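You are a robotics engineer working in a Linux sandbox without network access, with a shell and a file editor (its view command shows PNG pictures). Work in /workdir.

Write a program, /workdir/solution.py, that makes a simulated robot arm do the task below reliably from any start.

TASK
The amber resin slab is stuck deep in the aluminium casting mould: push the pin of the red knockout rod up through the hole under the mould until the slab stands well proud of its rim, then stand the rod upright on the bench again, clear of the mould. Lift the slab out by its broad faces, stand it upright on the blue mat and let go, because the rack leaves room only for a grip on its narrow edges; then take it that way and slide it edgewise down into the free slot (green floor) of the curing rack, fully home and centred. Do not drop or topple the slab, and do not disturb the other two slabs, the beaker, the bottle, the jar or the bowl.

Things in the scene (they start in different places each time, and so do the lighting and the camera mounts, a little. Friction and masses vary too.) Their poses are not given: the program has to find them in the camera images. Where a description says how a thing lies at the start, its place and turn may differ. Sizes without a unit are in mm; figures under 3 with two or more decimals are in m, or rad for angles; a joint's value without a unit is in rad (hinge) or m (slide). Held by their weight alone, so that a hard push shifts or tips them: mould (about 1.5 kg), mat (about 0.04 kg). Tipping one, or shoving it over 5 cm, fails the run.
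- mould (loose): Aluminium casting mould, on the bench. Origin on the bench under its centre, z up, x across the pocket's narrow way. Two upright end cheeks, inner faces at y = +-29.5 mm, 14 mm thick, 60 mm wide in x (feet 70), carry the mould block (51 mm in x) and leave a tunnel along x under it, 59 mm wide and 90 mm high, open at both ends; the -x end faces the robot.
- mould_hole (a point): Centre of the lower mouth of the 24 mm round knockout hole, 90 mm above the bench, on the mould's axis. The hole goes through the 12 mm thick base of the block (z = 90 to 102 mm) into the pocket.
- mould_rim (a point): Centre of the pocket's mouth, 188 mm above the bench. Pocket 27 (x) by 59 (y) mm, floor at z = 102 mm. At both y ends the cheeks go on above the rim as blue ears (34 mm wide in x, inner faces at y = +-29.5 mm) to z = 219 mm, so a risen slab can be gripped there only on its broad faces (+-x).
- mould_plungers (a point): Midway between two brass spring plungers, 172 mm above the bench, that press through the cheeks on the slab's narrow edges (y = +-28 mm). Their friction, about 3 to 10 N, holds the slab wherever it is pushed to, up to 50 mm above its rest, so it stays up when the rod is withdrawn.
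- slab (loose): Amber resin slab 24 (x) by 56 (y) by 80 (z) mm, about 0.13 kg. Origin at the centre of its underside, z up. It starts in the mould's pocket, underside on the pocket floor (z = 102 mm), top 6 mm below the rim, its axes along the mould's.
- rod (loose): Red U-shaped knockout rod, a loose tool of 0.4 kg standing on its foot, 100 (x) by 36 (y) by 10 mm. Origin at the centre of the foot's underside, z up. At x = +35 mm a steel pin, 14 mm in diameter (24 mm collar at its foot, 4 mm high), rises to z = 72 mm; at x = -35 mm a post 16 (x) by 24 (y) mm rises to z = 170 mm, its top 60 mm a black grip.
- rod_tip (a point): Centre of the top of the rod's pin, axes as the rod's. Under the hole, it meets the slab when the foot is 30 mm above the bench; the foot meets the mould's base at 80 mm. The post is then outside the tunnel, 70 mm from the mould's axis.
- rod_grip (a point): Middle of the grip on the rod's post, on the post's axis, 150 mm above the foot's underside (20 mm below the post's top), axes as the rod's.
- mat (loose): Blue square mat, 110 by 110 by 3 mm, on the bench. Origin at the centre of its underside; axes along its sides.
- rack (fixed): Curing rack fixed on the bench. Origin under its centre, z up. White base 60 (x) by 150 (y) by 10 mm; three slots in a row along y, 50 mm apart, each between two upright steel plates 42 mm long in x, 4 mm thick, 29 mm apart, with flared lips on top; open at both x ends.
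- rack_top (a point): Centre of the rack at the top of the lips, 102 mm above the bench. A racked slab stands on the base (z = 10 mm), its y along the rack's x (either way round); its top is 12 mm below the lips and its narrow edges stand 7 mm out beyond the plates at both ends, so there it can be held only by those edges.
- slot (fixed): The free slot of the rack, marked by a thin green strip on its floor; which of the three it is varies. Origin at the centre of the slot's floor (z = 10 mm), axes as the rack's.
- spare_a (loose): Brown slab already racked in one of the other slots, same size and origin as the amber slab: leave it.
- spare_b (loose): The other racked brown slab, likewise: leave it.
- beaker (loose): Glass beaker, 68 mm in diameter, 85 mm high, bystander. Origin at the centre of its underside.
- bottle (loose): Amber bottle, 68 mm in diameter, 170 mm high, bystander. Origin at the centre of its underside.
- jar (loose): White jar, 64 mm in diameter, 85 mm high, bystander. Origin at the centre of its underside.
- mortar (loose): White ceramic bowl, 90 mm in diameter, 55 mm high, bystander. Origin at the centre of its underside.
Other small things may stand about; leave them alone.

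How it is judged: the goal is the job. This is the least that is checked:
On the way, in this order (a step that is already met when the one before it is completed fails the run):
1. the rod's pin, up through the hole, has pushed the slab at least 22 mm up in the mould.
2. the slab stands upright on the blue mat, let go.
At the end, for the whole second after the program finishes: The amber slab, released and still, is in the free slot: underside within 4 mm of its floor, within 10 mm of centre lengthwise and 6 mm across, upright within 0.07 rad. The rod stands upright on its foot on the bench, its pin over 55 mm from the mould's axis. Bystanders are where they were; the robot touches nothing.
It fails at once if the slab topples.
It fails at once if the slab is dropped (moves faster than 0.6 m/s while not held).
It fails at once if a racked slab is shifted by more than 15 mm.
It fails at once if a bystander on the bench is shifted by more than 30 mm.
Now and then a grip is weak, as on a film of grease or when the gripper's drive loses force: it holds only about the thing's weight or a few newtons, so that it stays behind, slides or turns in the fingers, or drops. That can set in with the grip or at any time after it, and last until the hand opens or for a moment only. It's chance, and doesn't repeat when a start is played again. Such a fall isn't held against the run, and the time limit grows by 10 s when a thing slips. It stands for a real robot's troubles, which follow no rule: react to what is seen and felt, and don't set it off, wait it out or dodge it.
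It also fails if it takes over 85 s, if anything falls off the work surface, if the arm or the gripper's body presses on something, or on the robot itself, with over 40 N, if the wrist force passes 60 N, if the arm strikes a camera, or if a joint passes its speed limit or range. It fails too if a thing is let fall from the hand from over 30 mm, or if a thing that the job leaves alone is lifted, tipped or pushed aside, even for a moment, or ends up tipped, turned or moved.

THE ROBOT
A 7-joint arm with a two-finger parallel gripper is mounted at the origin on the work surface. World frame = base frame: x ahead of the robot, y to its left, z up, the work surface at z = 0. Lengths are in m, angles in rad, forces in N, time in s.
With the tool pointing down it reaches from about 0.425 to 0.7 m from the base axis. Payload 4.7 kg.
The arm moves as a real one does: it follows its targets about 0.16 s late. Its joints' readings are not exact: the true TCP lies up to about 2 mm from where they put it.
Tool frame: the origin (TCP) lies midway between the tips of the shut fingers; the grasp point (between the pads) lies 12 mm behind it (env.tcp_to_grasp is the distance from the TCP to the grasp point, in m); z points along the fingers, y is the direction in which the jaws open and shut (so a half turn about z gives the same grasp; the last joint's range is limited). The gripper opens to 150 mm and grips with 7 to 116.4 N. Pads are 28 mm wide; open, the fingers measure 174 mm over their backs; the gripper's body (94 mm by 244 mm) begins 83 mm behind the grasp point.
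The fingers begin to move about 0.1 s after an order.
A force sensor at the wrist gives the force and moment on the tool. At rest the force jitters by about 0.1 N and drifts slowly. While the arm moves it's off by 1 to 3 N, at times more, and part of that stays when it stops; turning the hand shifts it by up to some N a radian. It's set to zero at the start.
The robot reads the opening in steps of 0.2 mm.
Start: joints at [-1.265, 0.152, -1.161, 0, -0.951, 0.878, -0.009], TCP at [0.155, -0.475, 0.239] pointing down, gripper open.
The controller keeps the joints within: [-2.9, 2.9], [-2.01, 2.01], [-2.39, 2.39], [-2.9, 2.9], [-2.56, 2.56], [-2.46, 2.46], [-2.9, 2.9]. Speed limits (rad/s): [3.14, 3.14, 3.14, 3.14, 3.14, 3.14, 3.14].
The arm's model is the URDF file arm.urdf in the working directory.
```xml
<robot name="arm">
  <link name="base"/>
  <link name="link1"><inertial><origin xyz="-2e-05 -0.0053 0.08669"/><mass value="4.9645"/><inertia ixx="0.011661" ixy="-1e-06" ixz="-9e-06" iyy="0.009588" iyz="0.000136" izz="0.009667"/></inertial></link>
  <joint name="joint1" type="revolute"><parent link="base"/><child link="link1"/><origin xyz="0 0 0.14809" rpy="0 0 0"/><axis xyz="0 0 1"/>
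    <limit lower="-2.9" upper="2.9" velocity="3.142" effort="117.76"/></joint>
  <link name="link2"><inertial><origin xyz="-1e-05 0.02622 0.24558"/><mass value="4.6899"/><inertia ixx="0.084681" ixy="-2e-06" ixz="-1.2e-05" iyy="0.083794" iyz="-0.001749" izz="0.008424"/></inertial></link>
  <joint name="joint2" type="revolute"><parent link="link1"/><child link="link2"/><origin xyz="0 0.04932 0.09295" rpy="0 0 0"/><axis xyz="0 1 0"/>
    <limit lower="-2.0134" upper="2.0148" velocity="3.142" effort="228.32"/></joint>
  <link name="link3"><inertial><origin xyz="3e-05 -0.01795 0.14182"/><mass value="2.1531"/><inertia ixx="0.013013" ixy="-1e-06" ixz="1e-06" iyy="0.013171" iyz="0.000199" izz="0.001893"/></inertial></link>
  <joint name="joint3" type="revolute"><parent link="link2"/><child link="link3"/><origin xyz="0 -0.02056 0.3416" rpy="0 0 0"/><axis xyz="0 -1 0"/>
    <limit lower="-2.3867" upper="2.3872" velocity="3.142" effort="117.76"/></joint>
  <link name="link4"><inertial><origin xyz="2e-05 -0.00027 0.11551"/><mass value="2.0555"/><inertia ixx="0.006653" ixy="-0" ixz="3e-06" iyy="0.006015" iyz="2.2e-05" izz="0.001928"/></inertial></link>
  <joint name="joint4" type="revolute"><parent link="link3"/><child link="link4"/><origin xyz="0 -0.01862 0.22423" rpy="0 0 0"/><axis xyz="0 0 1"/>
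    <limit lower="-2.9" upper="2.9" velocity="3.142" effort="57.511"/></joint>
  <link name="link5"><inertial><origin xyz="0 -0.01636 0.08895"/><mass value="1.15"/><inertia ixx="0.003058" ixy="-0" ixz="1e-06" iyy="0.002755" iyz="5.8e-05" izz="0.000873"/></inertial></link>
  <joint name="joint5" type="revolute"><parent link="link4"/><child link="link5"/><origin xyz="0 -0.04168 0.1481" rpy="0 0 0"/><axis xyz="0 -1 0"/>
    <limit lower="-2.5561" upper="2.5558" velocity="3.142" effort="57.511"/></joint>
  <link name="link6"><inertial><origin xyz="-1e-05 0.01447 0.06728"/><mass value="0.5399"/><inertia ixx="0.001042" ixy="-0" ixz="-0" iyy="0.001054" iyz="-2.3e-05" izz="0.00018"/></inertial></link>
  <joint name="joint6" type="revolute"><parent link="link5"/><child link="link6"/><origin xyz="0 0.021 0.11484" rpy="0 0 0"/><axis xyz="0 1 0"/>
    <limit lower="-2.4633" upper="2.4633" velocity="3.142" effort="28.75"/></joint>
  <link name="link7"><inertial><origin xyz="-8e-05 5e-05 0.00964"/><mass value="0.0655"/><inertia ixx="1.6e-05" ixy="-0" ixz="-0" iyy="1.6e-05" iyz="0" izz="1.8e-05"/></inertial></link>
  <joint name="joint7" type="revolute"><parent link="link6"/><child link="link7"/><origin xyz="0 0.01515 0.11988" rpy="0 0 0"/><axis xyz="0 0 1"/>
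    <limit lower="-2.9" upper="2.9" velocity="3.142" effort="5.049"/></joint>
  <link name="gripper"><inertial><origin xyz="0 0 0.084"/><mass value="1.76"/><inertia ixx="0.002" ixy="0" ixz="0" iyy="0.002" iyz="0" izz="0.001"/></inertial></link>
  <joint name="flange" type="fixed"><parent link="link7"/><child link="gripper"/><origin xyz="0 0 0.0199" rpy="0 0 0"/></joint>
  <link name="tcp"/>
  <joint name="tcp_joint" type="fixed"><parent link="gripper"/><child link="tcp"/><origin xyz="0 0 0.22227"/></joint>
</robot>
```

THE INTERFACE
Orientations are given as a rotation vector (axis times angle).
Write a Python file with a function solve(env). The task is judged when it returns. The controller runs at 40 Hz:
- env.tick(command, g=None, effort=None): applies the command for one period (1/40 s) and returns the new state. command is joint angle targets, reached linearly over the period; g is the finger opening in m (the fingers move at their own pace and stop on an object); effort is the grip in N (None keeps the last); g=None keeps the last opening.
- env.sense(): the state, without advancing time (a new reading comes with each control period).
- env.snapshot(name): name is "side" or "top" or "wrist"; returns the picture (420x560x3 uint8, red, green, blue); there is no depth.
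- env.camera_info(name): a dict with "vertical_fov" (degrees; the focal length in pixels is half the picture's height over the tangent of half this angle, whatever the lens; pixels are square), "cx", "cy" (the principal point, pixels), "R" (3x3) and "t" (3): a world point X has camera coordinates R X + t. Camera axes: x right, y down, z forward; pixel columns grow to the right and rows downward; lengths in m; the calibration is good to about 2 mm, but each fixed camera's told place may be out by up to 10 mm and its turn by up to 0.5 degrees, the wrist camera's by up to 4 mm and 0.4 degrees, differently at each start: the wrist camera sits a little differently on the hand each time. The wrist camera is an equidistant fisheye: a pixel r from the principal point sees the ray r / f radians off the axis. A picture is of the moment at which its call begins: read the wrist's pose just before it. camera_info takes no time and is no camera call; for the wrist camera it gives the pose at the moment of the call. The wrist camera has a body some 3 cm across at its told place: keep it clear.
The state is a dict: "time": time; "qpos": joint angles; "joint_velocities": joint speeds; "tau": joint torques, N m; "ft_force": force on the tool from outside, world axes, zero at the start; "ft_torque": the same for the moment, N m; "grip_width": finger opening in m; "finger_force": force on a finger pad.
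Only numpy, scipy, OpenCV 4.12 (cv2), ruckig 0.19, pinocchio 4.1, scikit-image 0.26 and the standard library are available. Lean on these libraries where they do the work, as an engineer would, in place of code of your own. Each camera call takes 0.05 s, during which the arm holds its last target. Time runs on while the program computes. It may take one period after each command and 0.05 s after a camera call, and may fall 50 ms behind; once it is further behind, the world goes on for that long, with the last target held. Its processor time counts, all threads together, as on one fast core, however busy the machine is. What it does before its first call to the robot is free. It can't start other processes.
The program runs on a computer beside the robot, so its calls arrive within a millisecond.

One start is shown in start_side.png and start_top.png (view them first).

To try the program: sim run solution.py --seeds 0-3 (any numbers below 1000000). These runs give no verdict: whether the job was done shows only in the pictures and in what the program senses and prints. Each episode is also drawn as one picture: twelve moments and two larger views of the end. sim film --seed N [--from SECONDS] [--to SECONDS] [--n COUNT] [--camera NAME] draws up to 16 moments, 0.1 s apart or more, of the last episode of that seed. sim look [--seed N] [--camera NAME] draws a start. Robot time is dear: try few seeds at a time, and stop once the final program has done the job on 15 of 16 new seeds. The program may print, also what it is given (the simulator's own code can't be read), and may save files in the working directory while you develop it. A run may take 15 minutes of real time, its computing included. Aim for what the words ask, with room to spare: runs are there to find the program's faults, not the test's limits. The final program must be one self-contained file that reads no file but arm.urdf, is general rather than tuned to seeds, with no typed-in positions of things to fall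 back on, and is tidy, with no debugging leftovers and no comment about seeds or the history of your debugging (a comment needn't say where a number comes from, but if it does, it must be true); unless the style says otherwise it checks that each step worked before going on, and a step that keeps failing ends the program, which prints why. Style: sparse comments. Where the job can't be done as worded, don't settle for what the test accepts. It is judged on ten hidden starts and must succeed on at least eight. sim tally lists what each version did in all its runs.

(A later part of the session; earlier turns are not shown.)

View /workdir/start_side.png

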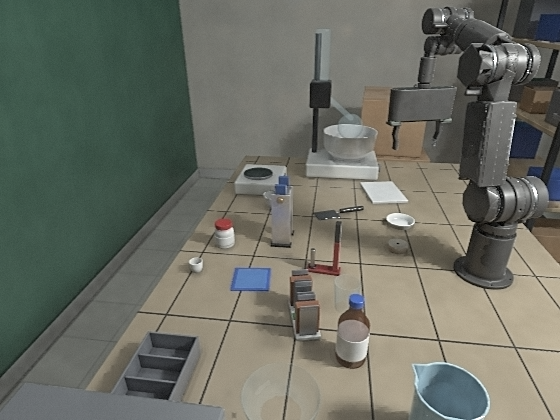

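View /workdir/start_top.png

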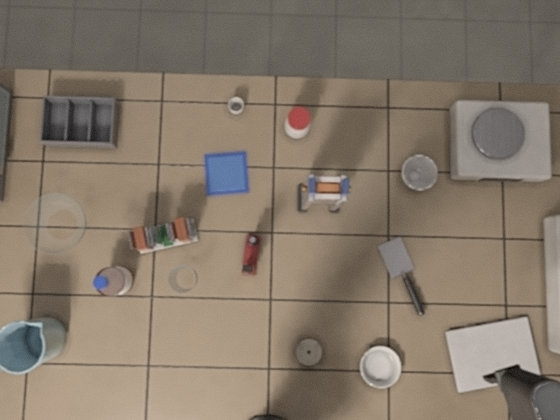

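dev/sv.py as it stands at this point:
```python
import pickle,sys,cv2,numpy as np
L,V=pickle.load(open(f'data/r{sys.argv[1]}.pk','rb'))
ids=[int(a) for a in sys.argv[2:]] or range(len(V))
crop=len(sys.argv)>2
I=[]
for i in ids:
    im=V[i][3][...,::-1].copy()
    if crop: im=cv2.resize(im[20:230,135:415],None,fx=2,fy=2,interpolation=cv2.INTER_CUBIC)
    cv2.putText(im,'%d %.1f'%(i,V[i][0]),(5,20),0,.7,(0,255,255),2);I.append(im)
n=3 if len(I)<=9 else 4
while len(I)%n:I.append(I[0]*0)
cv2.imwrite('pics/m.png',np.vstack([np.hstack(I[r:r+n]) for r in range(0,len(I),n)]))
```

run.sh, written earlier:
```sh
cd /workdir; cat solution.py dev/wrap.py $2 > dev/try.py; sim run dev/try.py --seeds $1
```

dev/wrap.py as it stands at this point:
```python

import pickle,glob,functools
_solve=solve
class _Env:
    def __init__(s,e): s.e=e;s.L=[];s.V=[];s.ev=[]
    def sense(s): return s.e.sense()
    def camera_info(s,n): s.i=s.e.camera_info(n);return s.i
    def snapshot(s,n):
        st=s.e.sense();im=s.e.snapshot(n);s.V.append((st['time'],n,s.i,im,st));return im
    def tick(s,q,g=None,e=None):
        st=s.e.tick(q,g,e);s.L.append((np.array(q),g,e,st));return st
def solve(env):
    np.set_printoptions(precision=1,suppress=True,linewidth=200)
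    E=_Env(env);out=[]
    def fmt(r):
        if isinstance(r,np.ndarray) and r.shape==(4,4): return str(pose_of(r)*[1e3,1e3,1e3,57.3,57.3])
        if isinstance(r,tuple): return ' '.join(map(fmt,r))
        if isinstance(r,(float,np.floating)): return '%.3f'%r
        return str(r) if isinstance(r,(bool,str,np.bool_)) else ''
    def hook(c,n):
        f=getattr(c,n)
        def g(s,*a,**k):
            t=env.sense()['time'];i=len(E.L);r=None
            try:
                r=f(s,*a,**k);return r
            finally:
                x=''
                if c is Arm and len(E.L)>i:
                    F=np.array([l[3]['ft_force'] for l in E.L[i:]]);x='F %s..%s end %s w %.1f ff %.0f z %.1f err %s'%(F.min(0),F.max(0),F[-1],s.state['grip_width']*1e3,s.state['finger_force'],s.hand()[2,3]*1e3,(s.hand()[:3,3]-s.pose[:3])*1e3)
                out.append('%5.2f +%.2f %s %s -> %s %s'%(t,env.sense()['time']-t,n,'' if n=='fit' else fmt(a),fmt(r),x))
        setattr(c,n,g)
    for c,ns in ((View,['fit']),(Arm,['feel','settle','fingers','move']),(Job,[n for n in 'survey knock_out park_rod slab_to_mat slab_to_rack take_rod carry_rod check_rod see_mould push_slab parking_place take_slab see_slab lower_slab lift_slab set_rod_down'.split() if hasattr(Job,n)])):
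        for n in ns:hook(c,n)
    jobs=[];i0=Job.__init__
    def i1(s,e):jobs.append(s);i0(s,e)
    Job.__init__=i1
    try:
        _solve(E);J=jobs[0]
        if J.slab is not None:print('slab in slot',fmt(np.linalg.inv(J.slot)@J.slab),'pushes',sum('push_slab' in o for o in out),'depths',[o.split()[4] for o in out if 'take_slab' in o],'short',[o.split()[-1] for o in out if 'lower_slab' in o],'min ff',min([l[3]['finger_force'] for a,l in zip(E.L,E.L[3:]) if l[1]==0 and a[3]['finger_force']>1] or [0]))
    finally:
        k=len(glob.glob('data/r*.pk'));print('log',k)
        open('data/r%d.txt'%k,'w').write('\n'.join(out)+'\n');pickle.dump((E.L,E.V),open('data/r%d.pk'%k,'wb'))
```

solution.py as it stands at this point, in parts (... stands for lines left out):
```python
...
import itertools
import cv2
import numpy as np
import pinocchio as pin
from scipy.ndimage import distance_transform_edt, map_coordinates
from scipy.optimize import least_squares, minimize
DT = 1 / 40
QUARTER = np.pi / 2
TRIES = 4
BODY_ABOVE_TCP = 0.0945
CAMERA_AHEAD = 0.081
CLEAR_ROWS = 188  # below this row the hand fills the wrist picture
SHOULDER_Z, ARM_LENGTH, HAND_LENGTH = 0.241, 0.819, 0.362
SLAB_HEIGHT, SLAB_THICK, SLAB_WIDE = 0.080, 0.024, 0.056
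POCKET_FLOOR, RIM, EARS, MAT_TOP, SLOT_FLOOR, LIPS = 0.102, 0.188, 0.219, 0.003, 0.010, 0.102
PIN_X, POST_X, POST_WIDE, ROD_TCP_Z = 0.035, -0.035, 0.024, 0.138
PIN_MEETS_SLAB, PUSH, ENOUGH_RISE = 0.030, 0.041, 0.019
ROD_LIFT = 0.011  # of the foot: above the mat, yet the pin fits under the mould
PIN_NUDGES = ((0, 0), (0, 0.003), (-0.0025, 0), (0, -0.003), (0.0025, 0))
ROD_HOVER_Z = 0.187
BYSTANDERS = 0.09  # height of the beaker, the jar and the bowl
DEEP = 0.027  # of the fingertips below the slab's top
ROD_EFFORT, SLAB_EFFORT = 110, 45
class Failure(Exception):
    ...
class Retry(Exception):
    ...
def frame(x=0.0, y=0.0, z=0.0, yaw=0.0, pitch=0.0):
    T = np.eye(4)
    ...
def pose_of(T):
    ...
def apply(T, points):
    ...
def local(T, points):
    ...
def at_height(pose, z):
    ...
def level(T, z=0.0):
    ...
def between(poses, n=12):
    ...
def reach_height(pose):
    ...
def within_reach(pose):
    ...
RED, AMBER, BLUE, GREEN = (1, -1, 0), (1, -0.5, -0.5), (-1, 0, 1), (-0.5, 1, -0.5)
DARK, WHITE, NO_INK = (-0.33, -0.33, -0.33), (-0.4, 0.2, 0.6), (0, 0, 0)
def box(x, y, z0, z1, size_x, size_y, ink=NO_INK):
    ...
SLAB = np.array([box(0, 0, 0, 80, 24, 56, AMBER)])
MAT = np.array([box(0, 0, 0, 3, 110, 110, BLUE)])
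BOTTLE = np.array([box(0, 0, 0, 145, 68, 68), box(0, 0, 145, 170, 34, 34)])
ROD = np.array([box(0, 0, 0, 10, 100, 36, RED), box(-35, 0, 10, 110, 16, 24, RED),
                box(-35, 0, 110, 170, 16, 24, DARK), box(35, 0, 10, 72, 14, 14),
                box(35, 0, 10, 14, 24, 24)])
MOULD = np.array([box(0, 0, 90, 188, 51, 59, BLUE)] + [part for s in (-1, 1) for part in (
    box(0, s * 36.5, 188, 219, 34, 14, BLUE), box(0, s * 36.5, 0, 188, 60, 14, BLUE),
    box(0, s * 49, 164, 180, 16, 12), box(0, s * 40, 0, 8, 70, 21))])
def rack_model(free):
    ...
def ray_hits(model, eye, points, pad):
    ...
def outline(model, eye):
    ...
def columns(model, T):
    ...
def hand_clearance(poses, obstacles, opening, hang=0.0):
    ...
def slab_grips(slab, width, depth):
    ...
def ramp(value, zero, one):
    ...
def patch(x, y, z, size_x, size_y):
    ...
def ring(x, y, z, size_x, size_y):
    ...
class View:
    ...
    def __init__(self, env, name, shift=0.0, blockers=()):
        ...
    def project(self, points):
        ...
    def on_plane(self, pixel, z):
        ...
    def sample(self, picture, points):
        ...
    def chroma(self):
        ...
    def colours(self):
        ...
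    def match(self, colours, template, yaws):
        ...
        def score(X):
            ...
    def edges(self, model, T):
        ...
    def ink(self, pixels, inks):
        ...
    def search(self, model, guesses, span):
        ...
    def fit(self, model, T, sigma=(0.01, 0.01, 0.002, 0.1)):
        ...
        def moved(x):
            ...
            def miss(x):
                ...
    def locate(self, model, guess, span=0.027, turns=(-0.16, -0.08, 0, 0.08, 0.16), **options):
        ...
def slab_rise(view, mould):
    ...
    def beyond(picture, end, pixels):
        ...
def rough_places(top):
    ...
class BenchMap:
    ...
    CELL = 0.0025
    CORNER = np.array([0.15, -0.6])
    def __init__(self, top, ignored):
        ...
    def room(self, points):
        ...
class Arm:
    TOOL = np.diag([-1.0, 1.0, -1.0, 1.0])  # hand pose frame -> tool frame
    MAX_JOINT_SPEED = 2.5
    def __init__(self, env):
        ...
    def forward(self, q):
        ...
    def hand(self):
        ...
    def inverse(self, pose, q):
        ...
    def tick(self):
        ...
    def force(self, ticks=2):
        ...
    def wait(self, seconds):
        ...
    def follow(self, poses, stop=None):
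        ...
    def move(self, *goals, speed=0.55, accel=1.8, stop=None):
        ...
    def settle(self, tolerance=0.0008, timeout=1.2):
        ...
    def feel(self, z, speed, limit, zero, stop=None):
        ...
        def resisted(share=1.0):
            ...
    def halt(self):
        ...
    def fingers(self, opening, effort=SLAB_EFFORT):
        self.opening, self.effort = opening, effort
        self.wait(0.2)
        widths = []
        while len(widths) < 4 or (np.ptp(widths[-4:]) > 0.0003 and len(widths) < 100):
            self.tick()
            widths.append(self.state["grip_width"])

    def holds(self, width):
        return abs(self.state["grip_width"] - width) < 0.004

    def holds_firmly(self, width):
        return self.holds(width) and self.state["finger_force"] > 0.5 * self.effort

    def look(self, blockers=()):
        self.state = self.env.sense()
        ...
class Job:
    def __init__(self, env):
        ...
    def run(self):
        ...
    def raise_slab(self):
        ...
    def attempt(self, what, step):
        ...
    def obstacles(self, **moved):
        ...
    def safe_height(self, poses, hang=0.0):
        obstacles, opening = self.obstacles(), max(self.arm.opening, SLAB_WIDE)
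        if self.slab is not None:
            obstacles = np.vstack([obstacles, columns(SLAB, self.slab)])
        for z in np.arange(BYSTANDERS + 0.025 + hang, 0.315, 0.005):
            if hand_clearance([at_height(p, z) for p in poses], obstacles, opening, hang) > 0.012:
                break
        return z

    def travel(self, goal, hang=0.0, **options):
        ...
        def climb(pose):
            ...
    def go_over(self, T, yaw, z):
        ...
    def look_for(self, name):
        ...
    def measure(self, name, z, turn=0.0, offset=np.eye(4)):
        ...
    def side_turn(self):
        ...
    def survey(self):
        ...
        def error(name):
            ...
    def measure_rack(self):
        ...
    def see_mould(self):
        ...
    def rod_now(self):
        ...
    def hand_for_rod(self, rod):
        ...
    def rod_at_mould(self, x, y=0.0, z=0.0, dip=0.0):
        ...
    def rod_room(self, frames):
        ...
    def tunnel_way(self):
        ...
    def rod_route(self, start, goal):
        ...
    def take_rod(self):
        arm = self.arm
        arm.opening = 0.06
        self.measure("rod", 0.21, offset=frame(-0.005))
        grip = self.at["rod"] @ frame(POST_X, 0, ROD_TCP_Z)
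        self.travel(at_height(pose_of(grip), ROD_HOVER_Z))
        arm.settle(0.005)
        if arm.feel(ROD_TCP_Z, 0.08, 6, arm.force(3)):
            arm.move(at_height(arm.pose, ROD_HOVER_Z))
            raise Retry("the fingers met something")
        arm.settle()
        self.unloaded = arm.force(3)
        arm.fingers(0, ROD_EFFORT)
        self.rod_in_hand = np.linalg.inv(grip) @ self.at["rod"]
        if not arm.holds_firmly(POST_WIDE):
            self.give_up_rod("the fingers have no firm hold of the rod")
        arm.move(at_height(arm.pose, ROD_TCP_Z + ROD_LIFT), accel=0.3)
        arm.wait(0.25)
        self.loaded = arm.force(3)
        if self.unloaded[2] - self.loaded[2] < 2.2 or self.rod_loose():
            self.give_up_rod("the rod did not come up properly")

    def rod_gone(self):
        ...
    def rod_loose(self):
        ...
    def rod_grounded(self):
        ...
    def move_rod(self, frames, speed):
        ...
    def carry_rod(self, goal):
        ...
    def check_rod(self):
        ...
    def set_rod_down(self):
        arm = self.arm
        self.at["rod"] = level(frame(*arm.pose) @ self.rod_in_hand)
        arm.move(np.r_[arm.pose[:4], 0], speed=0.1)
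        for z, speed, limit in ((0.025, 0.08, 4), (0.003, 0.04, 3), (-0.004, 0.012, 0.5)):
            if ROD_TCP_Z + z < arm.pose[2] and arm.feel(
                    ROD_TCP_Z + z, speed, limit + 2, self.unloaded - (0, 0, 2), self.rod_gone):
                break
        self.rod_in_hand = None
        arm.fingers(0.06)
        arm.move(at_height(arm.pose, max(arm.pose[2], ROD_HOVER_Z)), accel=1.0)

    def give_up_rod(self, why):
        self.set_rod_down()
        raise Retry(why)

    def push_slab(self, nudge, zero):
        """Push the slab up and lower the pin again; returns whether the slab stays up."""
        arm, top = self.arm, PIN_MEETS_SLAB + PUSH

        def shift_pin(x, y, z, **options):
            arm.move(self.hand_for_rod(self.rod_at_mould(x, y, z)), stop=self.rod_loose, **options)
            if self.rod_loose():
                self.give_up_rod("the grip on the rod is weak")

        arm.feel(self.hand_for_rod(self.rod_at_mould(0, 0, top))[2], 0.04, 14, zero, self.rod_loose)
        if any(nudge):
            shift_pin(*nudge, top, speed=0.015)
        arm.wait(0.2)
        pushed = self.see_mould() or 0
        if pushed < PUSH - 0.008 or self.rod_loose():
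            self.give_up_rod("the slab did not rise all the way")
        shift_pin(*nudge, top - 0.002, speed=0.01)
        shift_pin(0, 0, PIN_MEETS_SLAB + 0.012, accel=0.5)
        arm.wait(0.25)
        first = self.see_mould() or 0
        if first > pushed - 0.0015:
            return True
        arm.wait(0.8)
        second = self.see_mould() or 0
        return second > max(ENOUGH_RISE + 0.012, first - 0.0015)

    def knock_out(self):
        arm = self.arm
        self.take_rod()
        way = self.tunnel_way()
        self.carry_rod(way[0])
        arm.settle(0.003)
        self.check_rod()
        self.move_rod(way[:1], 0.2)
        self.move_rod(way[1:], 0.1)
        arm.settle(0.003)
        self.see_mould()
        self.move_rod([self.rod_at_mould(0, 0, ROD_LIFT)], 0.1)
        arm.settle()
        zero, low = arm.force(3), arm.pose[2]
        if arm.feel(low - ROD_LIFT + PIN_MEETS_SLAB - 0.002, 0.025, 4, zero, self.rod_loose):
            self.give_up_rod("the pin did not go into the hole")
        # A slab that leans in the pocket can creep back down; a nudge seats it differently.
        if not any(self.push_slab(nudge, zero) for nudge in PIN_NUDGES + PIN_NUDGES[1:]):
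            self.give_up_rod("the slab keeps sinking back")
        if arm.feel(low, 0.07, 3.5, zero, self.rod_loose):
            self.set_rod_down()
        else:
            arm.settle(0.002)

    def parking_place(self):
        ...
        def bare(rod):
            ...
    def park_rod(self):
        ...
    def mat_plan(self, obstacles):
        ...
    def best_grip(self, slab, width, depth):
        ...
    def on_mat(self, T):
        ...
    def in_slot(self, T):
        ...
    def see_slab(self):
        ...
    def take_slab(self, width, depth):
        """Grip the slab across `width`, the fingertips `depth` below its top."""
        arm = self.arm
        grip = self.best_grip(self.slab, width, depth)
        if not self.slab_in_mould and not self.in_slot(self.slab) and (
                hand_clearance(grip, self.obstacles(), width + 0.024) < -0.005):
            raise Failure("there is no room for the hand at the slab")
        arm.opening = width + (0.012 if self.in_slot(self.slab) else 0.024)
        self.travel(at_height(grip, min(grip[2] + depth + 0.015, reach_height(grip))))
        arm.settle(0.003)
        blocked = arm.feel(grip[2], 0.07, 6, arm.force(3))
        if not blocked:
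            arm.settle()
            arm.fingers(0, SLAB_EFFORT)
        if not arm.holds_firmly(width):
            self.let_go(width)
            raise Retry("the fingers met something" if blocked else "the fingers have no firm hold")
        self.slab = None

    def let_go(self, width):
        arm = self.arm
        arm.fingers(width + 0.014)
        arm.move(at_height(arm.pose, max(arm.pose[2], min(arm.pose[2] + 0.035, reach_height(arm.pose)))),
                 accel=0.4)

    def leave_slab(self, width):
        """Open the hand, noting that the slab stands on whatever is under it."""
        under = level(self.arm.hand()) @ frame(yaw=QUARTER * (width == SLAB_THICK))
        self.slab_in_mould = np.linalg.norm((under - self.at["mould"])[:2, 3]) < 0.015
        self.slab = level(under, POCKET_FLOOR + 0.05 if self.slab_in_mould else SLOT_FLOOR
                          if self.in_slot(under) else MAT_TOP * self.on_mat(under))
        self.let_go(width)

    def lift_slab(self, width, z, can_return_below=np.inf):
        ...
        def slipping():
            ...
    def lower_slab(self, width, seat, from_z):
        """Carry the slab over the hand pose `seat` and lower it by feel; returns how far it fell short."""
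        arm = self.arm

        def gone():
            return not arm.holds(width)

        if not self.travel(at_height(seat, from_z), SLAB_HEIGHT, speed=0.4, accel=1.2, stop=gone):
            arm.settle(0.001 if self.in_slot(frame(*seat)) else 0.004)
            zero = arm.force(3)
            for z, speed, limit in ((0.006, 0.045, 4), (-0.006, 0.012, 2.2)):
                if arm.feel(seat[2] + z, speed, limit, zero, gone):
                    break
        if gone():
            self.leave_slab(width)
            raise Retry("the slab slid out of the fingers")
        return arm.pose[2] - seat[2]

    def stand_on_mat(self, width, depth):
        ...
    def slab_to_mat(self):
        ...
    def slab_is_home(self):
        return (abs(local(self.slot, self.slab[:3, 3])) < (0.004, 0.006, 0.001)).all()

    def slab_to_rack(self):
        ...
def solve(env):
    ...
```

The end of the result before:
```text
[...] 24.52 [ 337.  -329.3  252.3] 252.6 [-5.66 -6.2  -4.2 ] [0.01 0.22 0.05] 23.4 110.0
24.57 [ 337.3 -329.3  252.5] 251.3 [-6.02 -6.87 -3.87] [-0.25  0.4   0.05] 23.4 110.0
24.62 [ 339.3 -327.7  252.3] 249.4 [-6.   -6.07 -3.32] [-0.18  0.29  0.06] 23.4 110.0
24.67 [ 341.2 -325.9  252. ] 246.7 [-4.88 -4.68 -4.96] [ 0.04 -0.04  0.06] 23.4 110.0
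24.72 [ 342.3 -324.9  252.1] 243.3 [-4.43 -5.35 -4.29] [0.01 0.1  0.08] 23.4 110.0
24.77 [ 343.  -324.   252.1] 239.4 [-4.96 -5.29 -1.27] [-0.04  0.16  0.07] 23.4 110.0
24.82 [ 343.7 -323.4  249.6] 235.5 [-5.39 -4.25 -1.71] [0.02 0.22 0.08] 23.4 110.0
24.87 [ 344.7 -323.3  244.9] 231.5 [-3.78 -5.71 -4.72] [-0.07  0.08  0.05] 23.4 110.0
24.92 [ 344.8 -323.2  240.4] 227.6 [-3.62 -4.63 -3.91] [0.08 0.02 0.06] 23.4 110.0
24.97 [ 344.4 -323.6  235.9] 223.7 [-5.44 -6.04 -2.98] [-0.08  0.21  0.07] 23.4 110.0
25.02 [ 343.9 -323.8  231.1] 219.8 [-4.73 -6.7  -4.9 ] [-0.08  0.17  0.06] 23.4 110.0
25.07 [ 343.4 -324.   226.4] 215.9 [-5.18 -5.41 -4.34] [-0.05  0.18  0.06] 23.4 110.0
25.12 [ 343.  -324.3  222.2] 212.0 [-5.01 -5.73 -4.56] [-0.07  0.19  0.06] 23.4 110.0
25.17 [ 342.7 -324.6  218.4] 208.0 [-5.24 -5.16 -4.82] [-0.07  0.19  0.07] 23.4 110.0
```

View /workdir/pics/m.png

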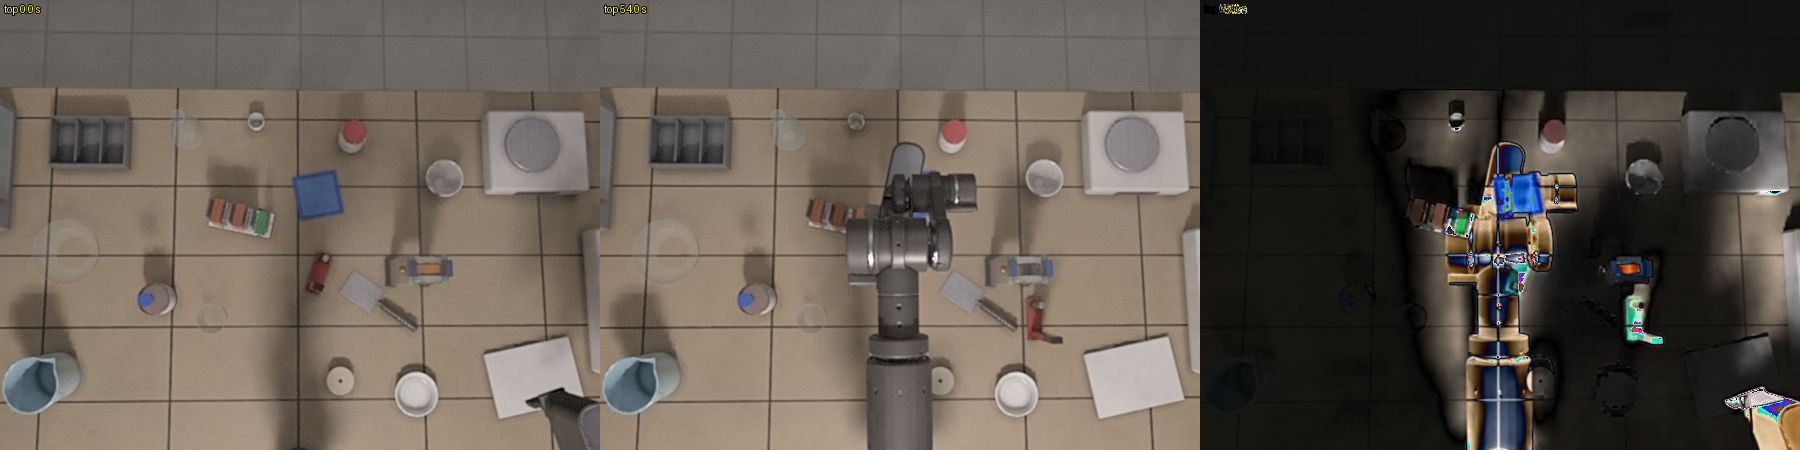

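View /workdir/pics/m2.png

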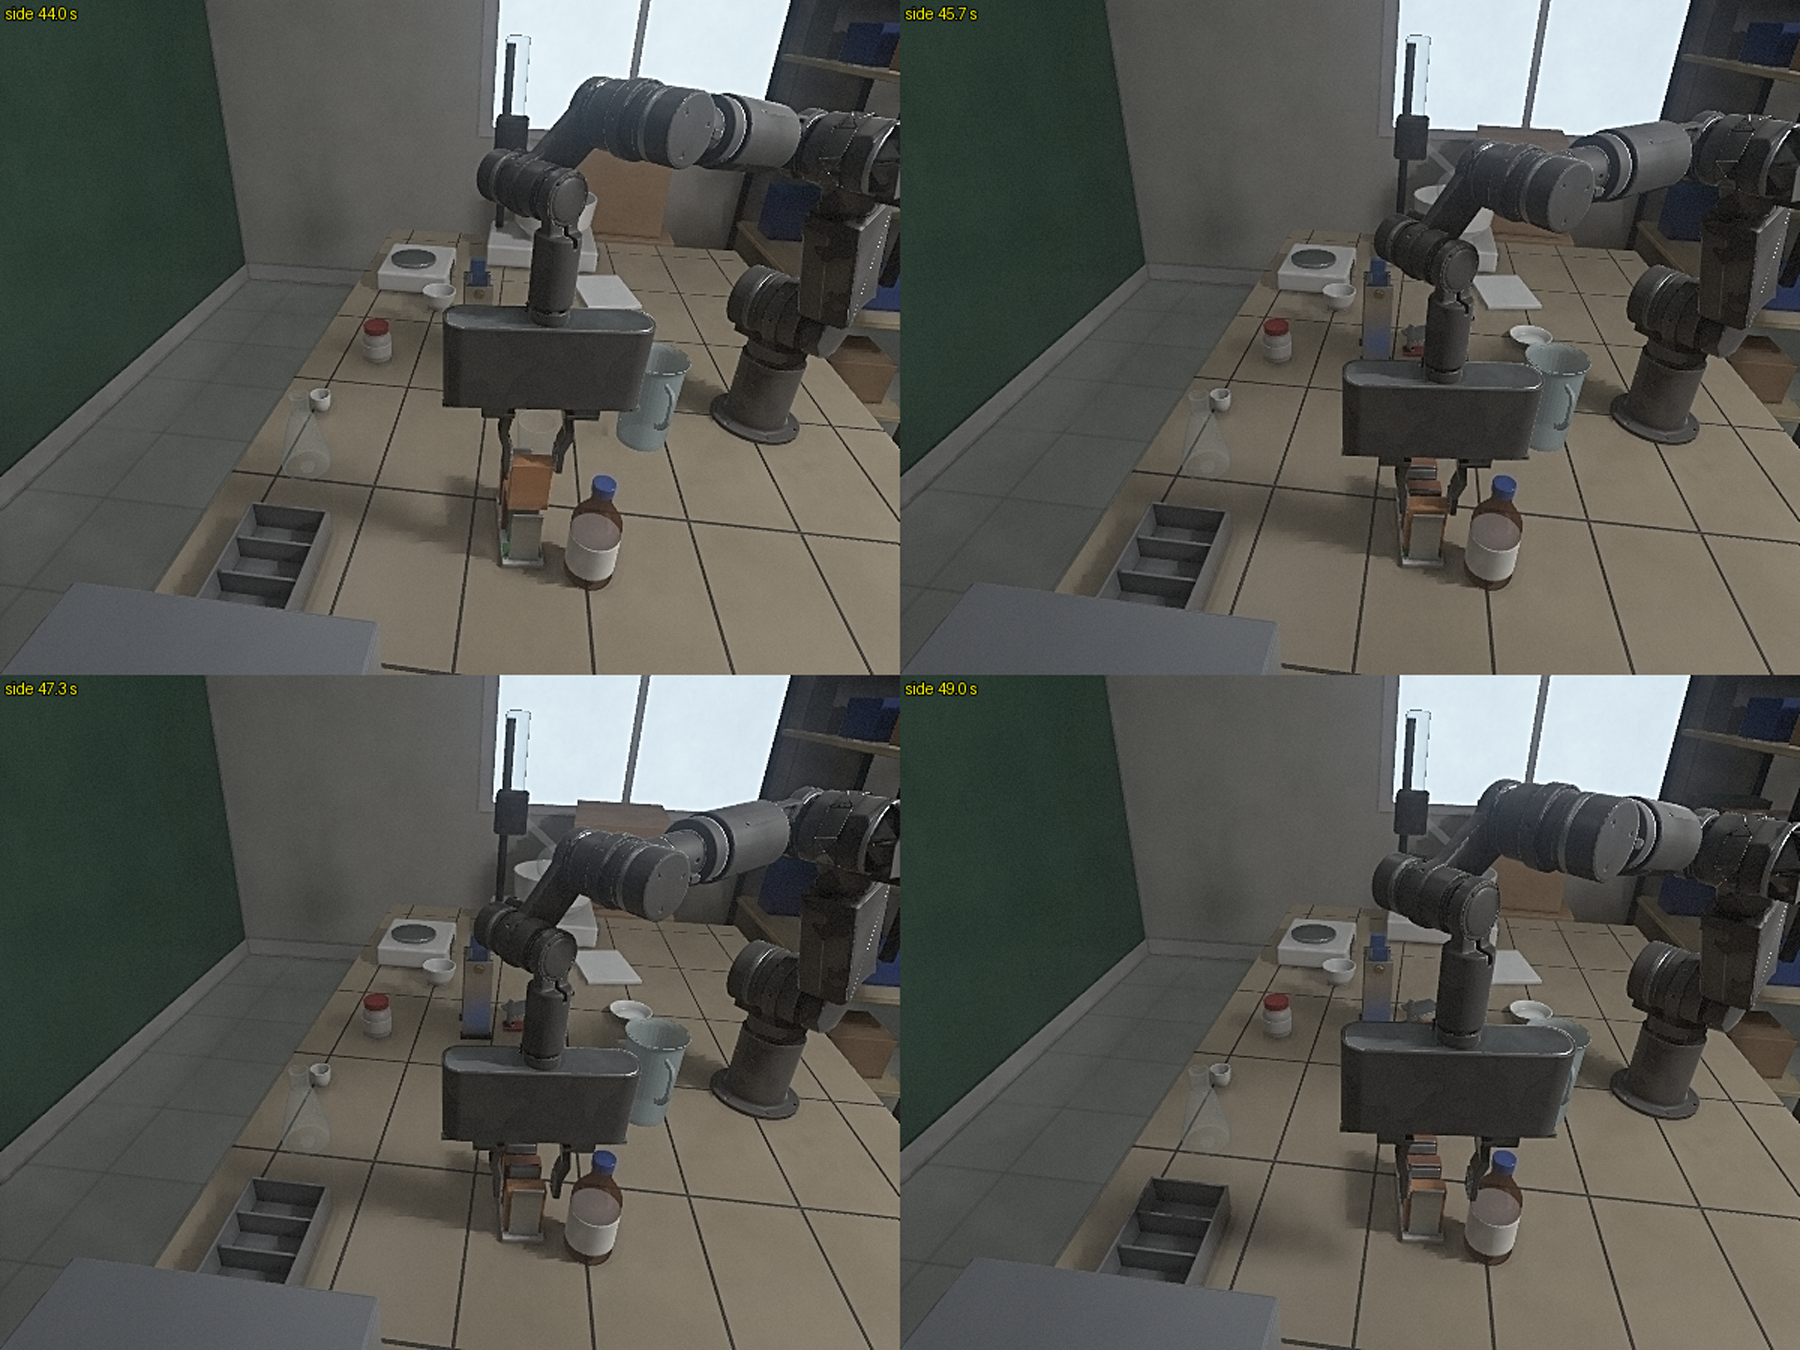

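```bash
cd /workdir; python - <<'E'
s=open('solution.py').read()
def rep(a,new):
    global s
    assert s.count(a)==1,a;s=s.replace(a,new)
rep('''        if first > pushed - 0.0015:
            return True
        arm.wait(0.8)
''','''        arm.wait(0.8)
''')
rep('opening, hang) > 0.012:','opening, hang) > 0.018:')
rep("(abs(local(self.slot, self.slab[:3, 3])) < (0.004, 0.006, 0.001)).all()","(abs(local(self.slot, self.slab[:3, 3])[:2]) < (0.004, 0.006)).all()")
rep('''        self.set_rod_down()
        self.arm.wait(0.2)
        seen''','''        self.arm.settle(0.005)
        self.set_rod_down()
        self.arm.wait(0.2)
        seen''')
rep('''        pushed = self.see_mould() or 0
        if pushed < PUSH - 0.008 or''','''        if (self.see_mould() or 0) < PUSH - 0.008 or''')
open('solution.py','w').write(s)
E
cat > dev/inj.py <<'E'
_F={'t':None}
def _arm(name,delay,kind,nth=1):
    f=getattr(Job,name);c=[0]
    def g(s,*a,**k):
        c[0]+=1
        if c[0]==nth:_F.update(t=s.arm.state['time']+delay,kind=kind,w=s.arm.state['grip_width']);print('inject',name,kind,'at %.1f'%_F['t'])
        return f(s,*a,**k)
    setattr(Job,name,g)
_t=_Env.tick
def _tick(s,q,g=None,e=None):
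    if _F['t'] is not None and s.e.sense()['time']>_F['t']:
        if g>0:_F['t']=None
        elif _F['kind']=='weak':e=7
        else:
            if s.e.sense()['time']>_F['t']+_F['kind']:_F['t']=None
            else:g=_F['w']+.001
    return _t(s,q,g,e)
_Env.tick=_tick
E
(cat dev/inj.py; echo "_arm('carry_rod',.8,'weak');_arm('push_slab',.7,.1);_arm('lift_slab',.3,'weak')") > dev/i1.py
(cat dev/inj.py; echo "_arm('push_slab',.6,'weak');_arm('lift_slab',.25,.5,1);_arm('lift_slab',.45,'weak',3);_arm('lower_slab',3.9,.6,2)") > dev/i2.py
sh dev/run.sh 5 dev/i1.py; sh dev/run.sh 11 dev/i2.py
```

```text
seed 5: ran (69.4 s, 0.65 s of it while the program computed)
  peaks (forces smoothed over 0.04 s; joint_speed as a share of its limit): {'wrist_N': 8.1, 'joint_speed': 0.78}
  printed:
    inject carry_rod weak at 11.8
    14.8 s, trying to knock the slab up: the rod is slipping or has met something
    inject push_slab 0.1 at 22.7
    24.1 s, trying to knock the slab up: the slab did not rise all the way
    inject lift_slab weak at 43.7
    45.5 s, trying to stand the slab on the mat: the slab slipped as it was lifted
    done: the slab is in the rack
    slab in slot [-0.4 -0.1  0.   0.1 -0. ] pushes 2 depths ['0.027', '0.027', '0.009'] short ['0.000', '0.000'] min ff 0.0
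    log 12
seed 5 drawn, picture: /workdir/pics/film_16_5.png
1 run
seed 11: ran (75.56 s, 0.88 s of it while the program computed)
  peaks (forces smoothed over 0.04 s; joint_speed as a share of its limit): {'wrist_N': 17.17, 'joint_speed': 0.78}
  printed:
    inject push_slab weak at 15.8
    21.2 s, trying to knock the slab up: the slab did not rise all the way
    inject lift_slab 0.5 at 41.0
    43.0 s, trying to stand the slab on the mat: the slab slipped as it was lifted
    inject lift_slab weak at 59.6
    62.8 s, trying to rack the slab: the slab slipped as it was lifted
    inject lower_slab 0.6 at 71.0
    stopped: the slab is not standing upright where it left the hand
    slab in slot [ -0.4   1.    0.  180.   -0. ] pushes 2 depths ['0.027', '0.026', '0.027', '0.027'] short ['-0.001', '->'] min ff 6.567456750199199
    log 13
seed 11 drawn, picture: /workdir/pics/film_17_11.png
1 run
```

```bash
cd /workdir; tail -22 data/r13.txt | cut -c1-170; grep -v " fit\| settle" data/r12.txt | cut -c1-150 | awk '$1>21 && $1<28'; python dev/sv.py 13 -2 -1 -1
```

View /workdir/pics/m.png

```text
61.55 +1.33 see_slab  ->  
56.17 +6.70 slab_to_rack  ->  
62.88 +1.30 move      -> False F [-1.1 -2.5 -4.3]..[7.3 4.2 3.6] end [ 3.8  0.6 -1.4] w 79.9 ff 0 z 114.9 err [ 0.4  1.7 16.9]
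64.17 +0.30 settle 0.003 ->  F [ 1.8  0.3 -1.4]..[2.7 1.2 0.5] end [1.8 1.  0.5] w 79.9 ff 0 z 100.6 err [1.  0.6 2.6]
64.47 +0.83 feel 0.056 0.070   -> False F [ 0.5  0.1 -0.9]..[2.3 1.7 1.2] end [ 2.1  0.9 -0.6] w 79.9 ff 0 z 60.0 err [-0.3  0.   4. ]
65.30 +0.20 settle  ->  F [ 1.8  0.2 -0.3]..[2.4 0.7 0.4] end [1.8 0.3 0.4] w 79.9 ff 0 z 56.4 err [0.  0.  0.4]
65.50 +0.33 fingers   ->  F [1.8 0.1 0.4]..[2.1 0.6 0.9] end [1.8 0.3 0.9] w 55.9 ff 45 z 56.2 err [0.1 0.  0.2]
62.88 +2.95 take_slab 0.056 0.027 ->  
65.83 +1.27 move  -> False F [ 1.  -0.8 -3.8]..[3.3 1.8 1.1] end [ 2.   0.9 -0.5] w 55.9 ff 45 z 191.1 err [ 0.4 -0.  -2.9]
65.83 +1.27 lift_slab 0.056 0.194 ->  
67.10 +1.55 move      -> False F [-2.9 -3.4 -4.2]..[3.6 7.8 2.3] end [0.2 1.2 0.2] w 55.9 ff 45 z 203.2 err [2.5 2.2 9.2]
68.65 +0.50 settle 0.001 ->  F [-1.4 -0.5 -2.2]..[-0.5  0.8 -0.4] end [-0.6 -0.1 -0.7] w 55.9 ff 45 z 194.1 err [-0.9  0.3  0.1]
69.15 +2.72 feel 0.069 0.045    -> True F [-4.2 -0.9 -2. ]..[ 0.   1.4 18.1] end [-0.1  0.6 14. ] w 33.1 ff 7 z 92.1 err [-1.  -0.4 -0.5]
71.88 +0.60 fingers 0.070 ->  F [-3.  -1.3  0. ]..[ 2.3  2.3 18.4] end [-1.4  0.6  1.9] w 70.0 ff 1 z 90.9 err [-1.3 -1.8 -1.7]
72.47 +0.73 move  -> False F [-1.3 -0.6 -0.9]..[0.4 0.9 2.9] end [-0.3  0.5  0.8] w 70.0 ff 0 z 124.3 err [ 0.5  0.1 -3.3]
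67.10 +6.10 lower_slab 0.056  0.194 ->  
73.20 +0.52 move  -> False F [ -5.5 -18.   -1.3]..[5.8 5.5 1.6] end [-0.6  0.1  1.5] w 70.0 ff 0 z 140.9 err [  0.1 -10.8   0.9]
73.72 +0.20 settle 0.010 ->  F [-2.8 -0.7  0.3]..[0.2 9.1 1. ] end [-0.7  0.4  0.4] w 70.0 ff 0 z 141.4 err [-0.5  0.8  1.4]
73.97 +0.00 fit  -> [494.  207.7   9.9 -93.7   0. ] 0.224 
74.19 +0.00 fit  -> [465.3 208.5   9.5 -81.4   0. ] 0.615 
73.20 +0.99 see_slab  ->  
62.88 +11.32 slab_to_rack  ->  
21.19 +0.77 feel 0.166 0.025    -> False F [-2.4 -3.4 -4.4]..[-1.3 -2.5 -3.4] end [-1.9 -3.2 -4. ] w 23.4 ff 110 z 161.9 err [ 0.2 -0.1 -4.3]
21.97 +1.07 feel 0.209 0.040    -> True F [-3.2 -3.6 -8. ]..[-0.9 -2.2  3.7] end [-2.  -3.  -0.6] w 3.7 ff 0 z 196.2 err [ 2.5 -0.4  5.1]
23.24 +0.05 see_mould  -> 0.016 
23.29 +0.00 move  -> False 
23.29 +0.25 feel 0.163 0.080    -> True F [-2.9 -3.1 -1.4]..[-1.6 -2.5  0.5] end [-2.3 -3.  -0.6] w 0.4 ff 0 z 194.2 err [ 0.1 -0.2 -0.5]
23.54 +0.60 fingers 0.060 ->  F [-2.8 -3.7 -0.7]..[-1.9 -2.9  0.2] end [-2.1 -3.4 -0.1] w 59.8 ff 0 z 194.1 err [-0.3  0.4 -0.6]
24.14 +0.00 move  -> False 
23.29 +0.85 set_rod_down  ->  
21.97 +2.18 push_slab    ->  
24.14 +0.43 move  -> False F [-2.9 -4.  -2.6]..[ 4.  -1.9  0.3] end [-2.1 -3.3 -0.3] w 60.0 ff 0 z 208.7 err [14.8 -1.4 -1.3]
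24.89 +0.48 move    -> False F [-5.  -4.1 -1.8]..[ 1.9 -2.4  4. ] end [-0.3 -3.  -0.4] w 60.0 ff 0 z 188.8 err [-3.2  0.5  1.8]
25.57 +0.88 feel 0.138 0.080   -> False F [-3.3 -3.4 -1.7]..[-1.5 -2.1  1.6] end [-1.9 -2.8 -1.7] w 60.0 ff 0 z 142.5 err [-0.1  0.2  4.5]
26.64 +0.40 fingers   ->  F [-2.4 -3.  -0.2]..[-1.9 -2.5  0.3] end [-2.  -2.8  0. ] w 23.4 ff 110 z 138.2 err [0.1 0.2 0.2]
27.04 +0.48 move  -> False F [-2.2 -3.1 -5.2]..[-0.4 -2.6  0.3] end [-1.9 -2.8 -3.1] w 23.4 ff 110 z 141.9 err [-4.3  0.7 -7.1]
24.14 +3.62 take_rod  ->  
27.77 +0.55 move  -> False F [-6.2 -3.1 -5.2]..[ 2.3 -1.3 -1. ] end [-3.4 -2.6 -4.8] w 23.4 ff 110 z 150.4 err [ 3.5 -0.3  1.4]
27.77 +0.55 carry_rod [527.8 -55.2  11.   -5.8   0. ] ->  
24.14 +11.40 knock_out  ->
```

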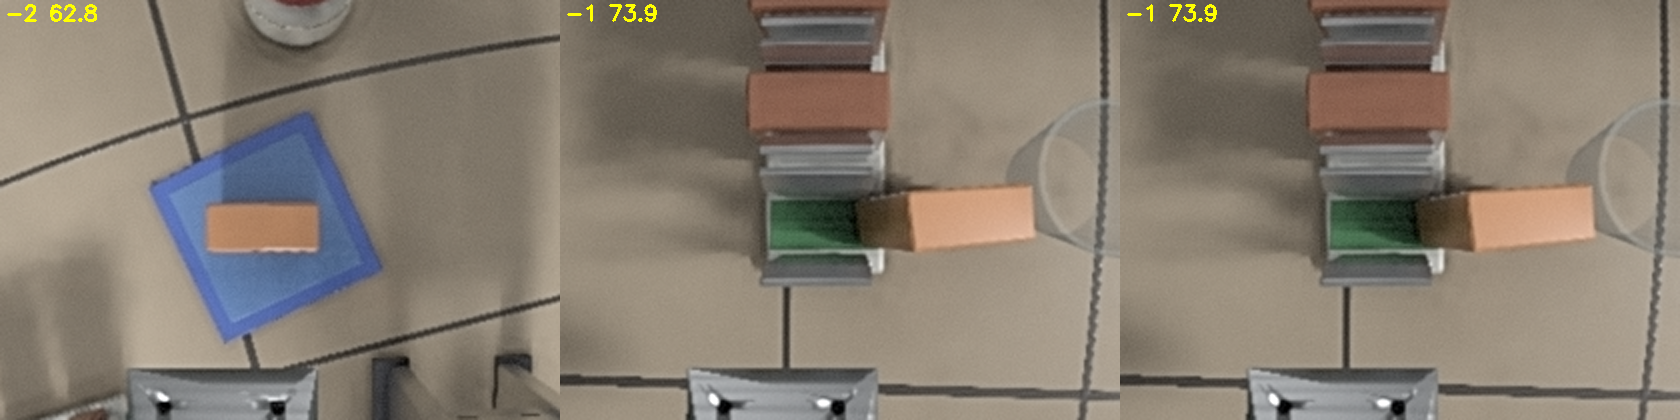

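```bash
cd /workdir; python - <<'E'
s=open('solution.py').read()
def rep(a,new):
    global s
    assert s.count(a)==1,a;s=s.replace(a,new)
rep('''    def holds(self, width):
        return abs(self.state["grip_width"] - width) < 0.004
''','''    def grip(self, width, effort):
        """Aim only a little inside the thing, so that the fingers do not shut if it slips out."""
        self.fingers(width - 0.008, effort)

    def release(self, width, opening):
        if self.state["grip_width"] < width - 0.003:
            # Emptied fingers may rest on top of the thing and would drag it as they open.
            self.rise(0.008)
            self.wait(0.15)
        self.fingers(opening)

    def rise(self, height):
        z = min(self.pose[2] + height, reach_height(self.pose))
        self.move(at_height(self.pose, max(z, self.pose[2])), accel=0.4)

    def holds(self, width):
        return abs(self.state["grip_width"] - width) < 0.003
''')
rep('arm.fingers(0, ROD_EFFORT)','arm.grip(POST_WIDE, ROD_EFFORT)')
rep('arm.fingers(0, SLAB_EFFORT)','arm.grip(width, SLAB_EFFORT)')
rep('        arm.fingers(0.06)\n','        arm.release(POST_WIDE, 0.06)\n')
a=s.index('    def let_go');b=s.index('    def leave_slab')
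s=s[:a]+'''    def let_go(self, width):
        self.arm.release(width, width + 0.014)
        self.arm.rise(0.035)

'''+s[b:]
rep('''        if not arm.holds_firmly(width):
            self.let_go(width)
            raise Retry("the fingers met something" if blocked else "the fingers have no firm hold")
''','''        if not arm.holds_firmly(width):
            self.let_go(width)
            raise Retry("the fingers have no firm hold of the slab")
''')
rep('''        blocked = arm.feel(grip[2], 0.07, 6, arm.force(3))
        if not blocked:
            arm.settle()
            arm.grip(width, SLAB_EFFORT)
''','''        if arm.feel(grip[2], 0.07, 6, arm.force(3)):
            arm.rise(0.035)
            raise Retry("the fingers met something")
        arm.settle()
        arm.grip(width, SLAB_EFFORT)
''')
rep('''        if not self.travel(at_height(seat, from_z), SLAB_HEIGHT, speed=0.4, accel=1.2, stop=gone):
''','''        if self.travel(at_height(seat, from_z), SLAB_HEIGHT, speed=0.4, accel=1.2, stop=gone):
            arm.halt()
        else:
''')
open('solution.py','w').write(s)
s=open('dev/inj.py').read().replace("if g>0:_F['t']=None","if g>_F['w']+.005:_F['t']=None");open('dev/inj.py','w').write(s)
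s=open('dev/wrap.py').read().replace("l[1]==0 and","l[1]<l[3]['grip_width']-.005 and l[3]['finger_force']>0 and");open('dev/wrap.py','w').write(s)
E
(cat dev/inj.py; echo "_arm('lower_slab',3.9,.6,2)") > dev/i2.py;  sh dev/run.sh 11 dev/i2.py; grep "fingers" data/r14.txt | cut -c1-150
```

```text
seed 11: ran (61.56 s, 0.58 s of it while the program computed)
  peaks (forces smoothed over 0.04 s; joint_speed as a share of its limit): {'wrist_N': 20.48, 'joint_speed': 0.78}
  printed:
    inject lower_slab 0.6 at 45.8
    49.2 s, trying to rack the slab: the slab slid out of the fingers
    done: the slab is in the rack
    slab in slot [   1.6    0.5    0.  -179.9    0. ] pushes 1 depths ['0.027', '0.027', '0.027'] short ['-0.001', '->', '0.000'] min ff 1.1476197213414707
    log 14
seed 11 drawn, picture: /workdir/pics/film_18_11.png
1 run
 9.64 +0.40 fingers 0.016  ->  F [1.8 0.9 0.2]..[2.5 1.7 1.1] end [2.  1.5 0.7] w 23.4 ff 110 z 138.1 err [0.1 0.4 0.1]
22.13 +0.53 fingers 0.060 ->  F [-0.9  0.  -1.2]..[2.7 1.1 9.4] end [ 2.2  0.4 -0.1] w 60.0 ff 0 z 136.9 err [ 0.3 -0.6 -1. ]
27.28 +0.35 fingers 0.016  ->  F [-1.1  0.1 -1.1]..[-0.7  0.8  0.5] end [-0.7  0.1 -1. ] w 23.8 ff 45 z 193.0 err [ 0.2  0.1 -0. ]
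34.53 +0.38 fingers 0.038 ->  F [ 1.3  3.7 -1.2]..[2.4 4.6 4.2] end [ 1.6  3.7 -0. ] w 37.9 ff 0 z 54.9 err [-0.3  0.1 -0.6]
40.23 +0.35 fingers 0.048  ->  F [ 1.8  0.7 -0.3]..[2.3 0.9 0.2] end [2.  0.9 0.2] w 55.9 ff 45 z 56.2 err [0.1 0.  0.2]
47.26 +0.45 fingers 0.070 ->  F [-1.2 -0.6 -0.1]..[-0.5  1.2  0.6] end [-0.7  0.2  0.2] w 70.0 ff 0 z 98.6 err [-0.1 -0.4 -0.7]
51.38 +0.30 fingers 0.048  ->  F [-1.4 -2.4  0.3]..[ 3.2 -0.3  3.5] end [ 0.2 -2.3  3.5] w 55.9 ff 46 z 63.0 err [ 3.8 -0.6  0. ]
58.16 +0.40 fingers 0.070 ->  F [-1.2  0.  -1.2]..[0.  1.1 5.2] end [-0.3  0.1  1. ] w 70.0 ff 0 z 63.0 err [ 0.1  0.4 -0.3]
```

```bash
cd /workdir; python - <<'E'
s=open('solution.py').read()
a=s.index("        grip = self.best_grip(self.slab, width, depth)\n");b=s.index("        self.travel(at_height(grip, min(grip[2] + depth")
s=s[:a]+'''        arm.opening = width + 0.024
        if self.in_slot(self.slab):
            # Only about the slot's middle do both fingers stay clear of the plates.
            arm.opening = width + 0.012 + 2 * abs(local(self.slot, self.slab[:3, 3])[1])
            grip = self.best_grip(self.slot, width, depth)
        else:
            grip = self.best_grip(self.slab, width, depth)
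            if not self.slab_in_mould and hand_clearance(grip, self.obstacles(), arm.opening) < -0.01:
                raise Failure("there is no room for the hand at the slab")
'''+s[b:]
open('solution.py','w').write(s)
E
sh dev/run.sh 100-103 | grep -v "drawn\|^4 run"; sh dev/run.sh 104-107 | grep -v "drawn\|^4 run"
```

```text
seed 100: ran (49.16 s, 0.78 s of it while the program computed)
  peaks (forces smoothed over 0.04 s; joint_speed as a share of its limit): {'wrist_N': 8.11, 'joint_speed': 0.77}
  printed:
    done: the slab is in the rack
    slab in slot [  -0.6    0.5    0.  -179.9    0. ] pushes 1 depths ['0.027', '0.027'] short ['0.001', '0.000'] min ff 44.653050899505615
    log 17
seed 101: ran (51.15 s, 0.6 s of it while the program computed)
  peaks (forces smoothed over 0.04 s; joint_speed as a share of its limit): {'wrist_N': 8.77, 'joint_speed': 0.77}
  printed:
    done: the slab is in the rack
    slab in slot [-0.5  0.   0.   0.1 -0. ] pushes 1 depths ['0.027', '0.027'] short ['0.000', '0.000'] min ff 44.87577795982361
    log 15
seed 102: ran (51.15 s, 0.7 s of it while the program computed)
  peaks (forces smoothed over 0.04 s; joint_speed as a share of its limit): {'wrist_N': 8.55, 'joint_speed': 0.78}
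  printed:
    done: the slab is in the rack
    slab in slot [  -0.5    0.5    0.  -179.8    0. ] pushes 1 depths ['0.027', '0.027'] short ['0.003', '-0.000'] min ff 44.683756828308105
    log 16
seed 103: ran (59.29 s, 0.79 s of it while the program computed)
  peaks (forces smoothed over 0.04 s; joint_speed as a share of its limit): {'wrist_N': 9.59, 'joint_speed': 0.79}
  printed:
    15.7 s, trying to knock the slab up: the rod has moved in the fingers
    done: the slab is in the rack
    slab in slot [ 0.6  0.2  0.   0.  -0. ] pushes 1 depths ['0.026', '0.027'] short ['-0.001', '0.000'] min ff 29.08966898918152
    log 18
seed 104: ran (54.98 s, 0.8 s of it while the program computed)
  peaks (forces smoothed over 0.04 s; joint_speed as a share of its limit): {'wrist_N': 7.89, 'joint_speed': 0.8}
  printed:
    done: the slab is in the rack
    slab in slot [  -0.3    0.2    0.  -179.7    0. ] pushes 1 depths ['0.027', '0.027'] short ['-0.001', '0.000'] min ff 44.665215611457825
    log 19
seed 105: ran (50.35 s, 0.92 s of it while the program computed)
  peaks (forces smoothed over 0.04 s; joint_speed as a share of its limit): {'wrist_N': 8.53, 'joint_speed': 0.77}
  printed:
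    done: the slab is in the rack
    slab in slot [  -0.3    0.8    0.  -179.5    0. ] pushes 1 depths ['0.027', '0.027'] short ['0.002', '0.000'] min ff 44.46824312210083
    log 20
seed 106: ran (64.28 s, 0.68 s of it while the program computed)
  peaks (forces smoothed over 0.04 s; joint_speed as a share of its limit): {'wrist_N': 8.76, 'joint_speed': 0.78}
  printed:
    17.6 s, trying to knock the slab up: the rod has moved in the fingers
    23.7 s, trying to knock the slab up: the rod did not come up properly
    done: the slab is in the rack
    slab in slot [  -0.4    0.4    0.  -179.9    0. ] pushes 1 depths ['0.027', '0.009'] short ['-0.000', '0.000'] min ff 30.604793429374695
    log 22
seed 107: ran (52.67 s, 0.77 s of it while the program computed)
  peaks (forces smoothed over 0.04 s; joint_speed as a share of its limit): {'wrist_N': 11.78, 'joint_speed': 0.78}
  printed:
    done: the slab is in the rack
    slab in slot [  0.7   1.    0.  179.9  -0. ] pushes 1 depths ['0.027', '0.027'] short ['0.000', '0.003'] min ff 10.747024118900299
    log 21
```

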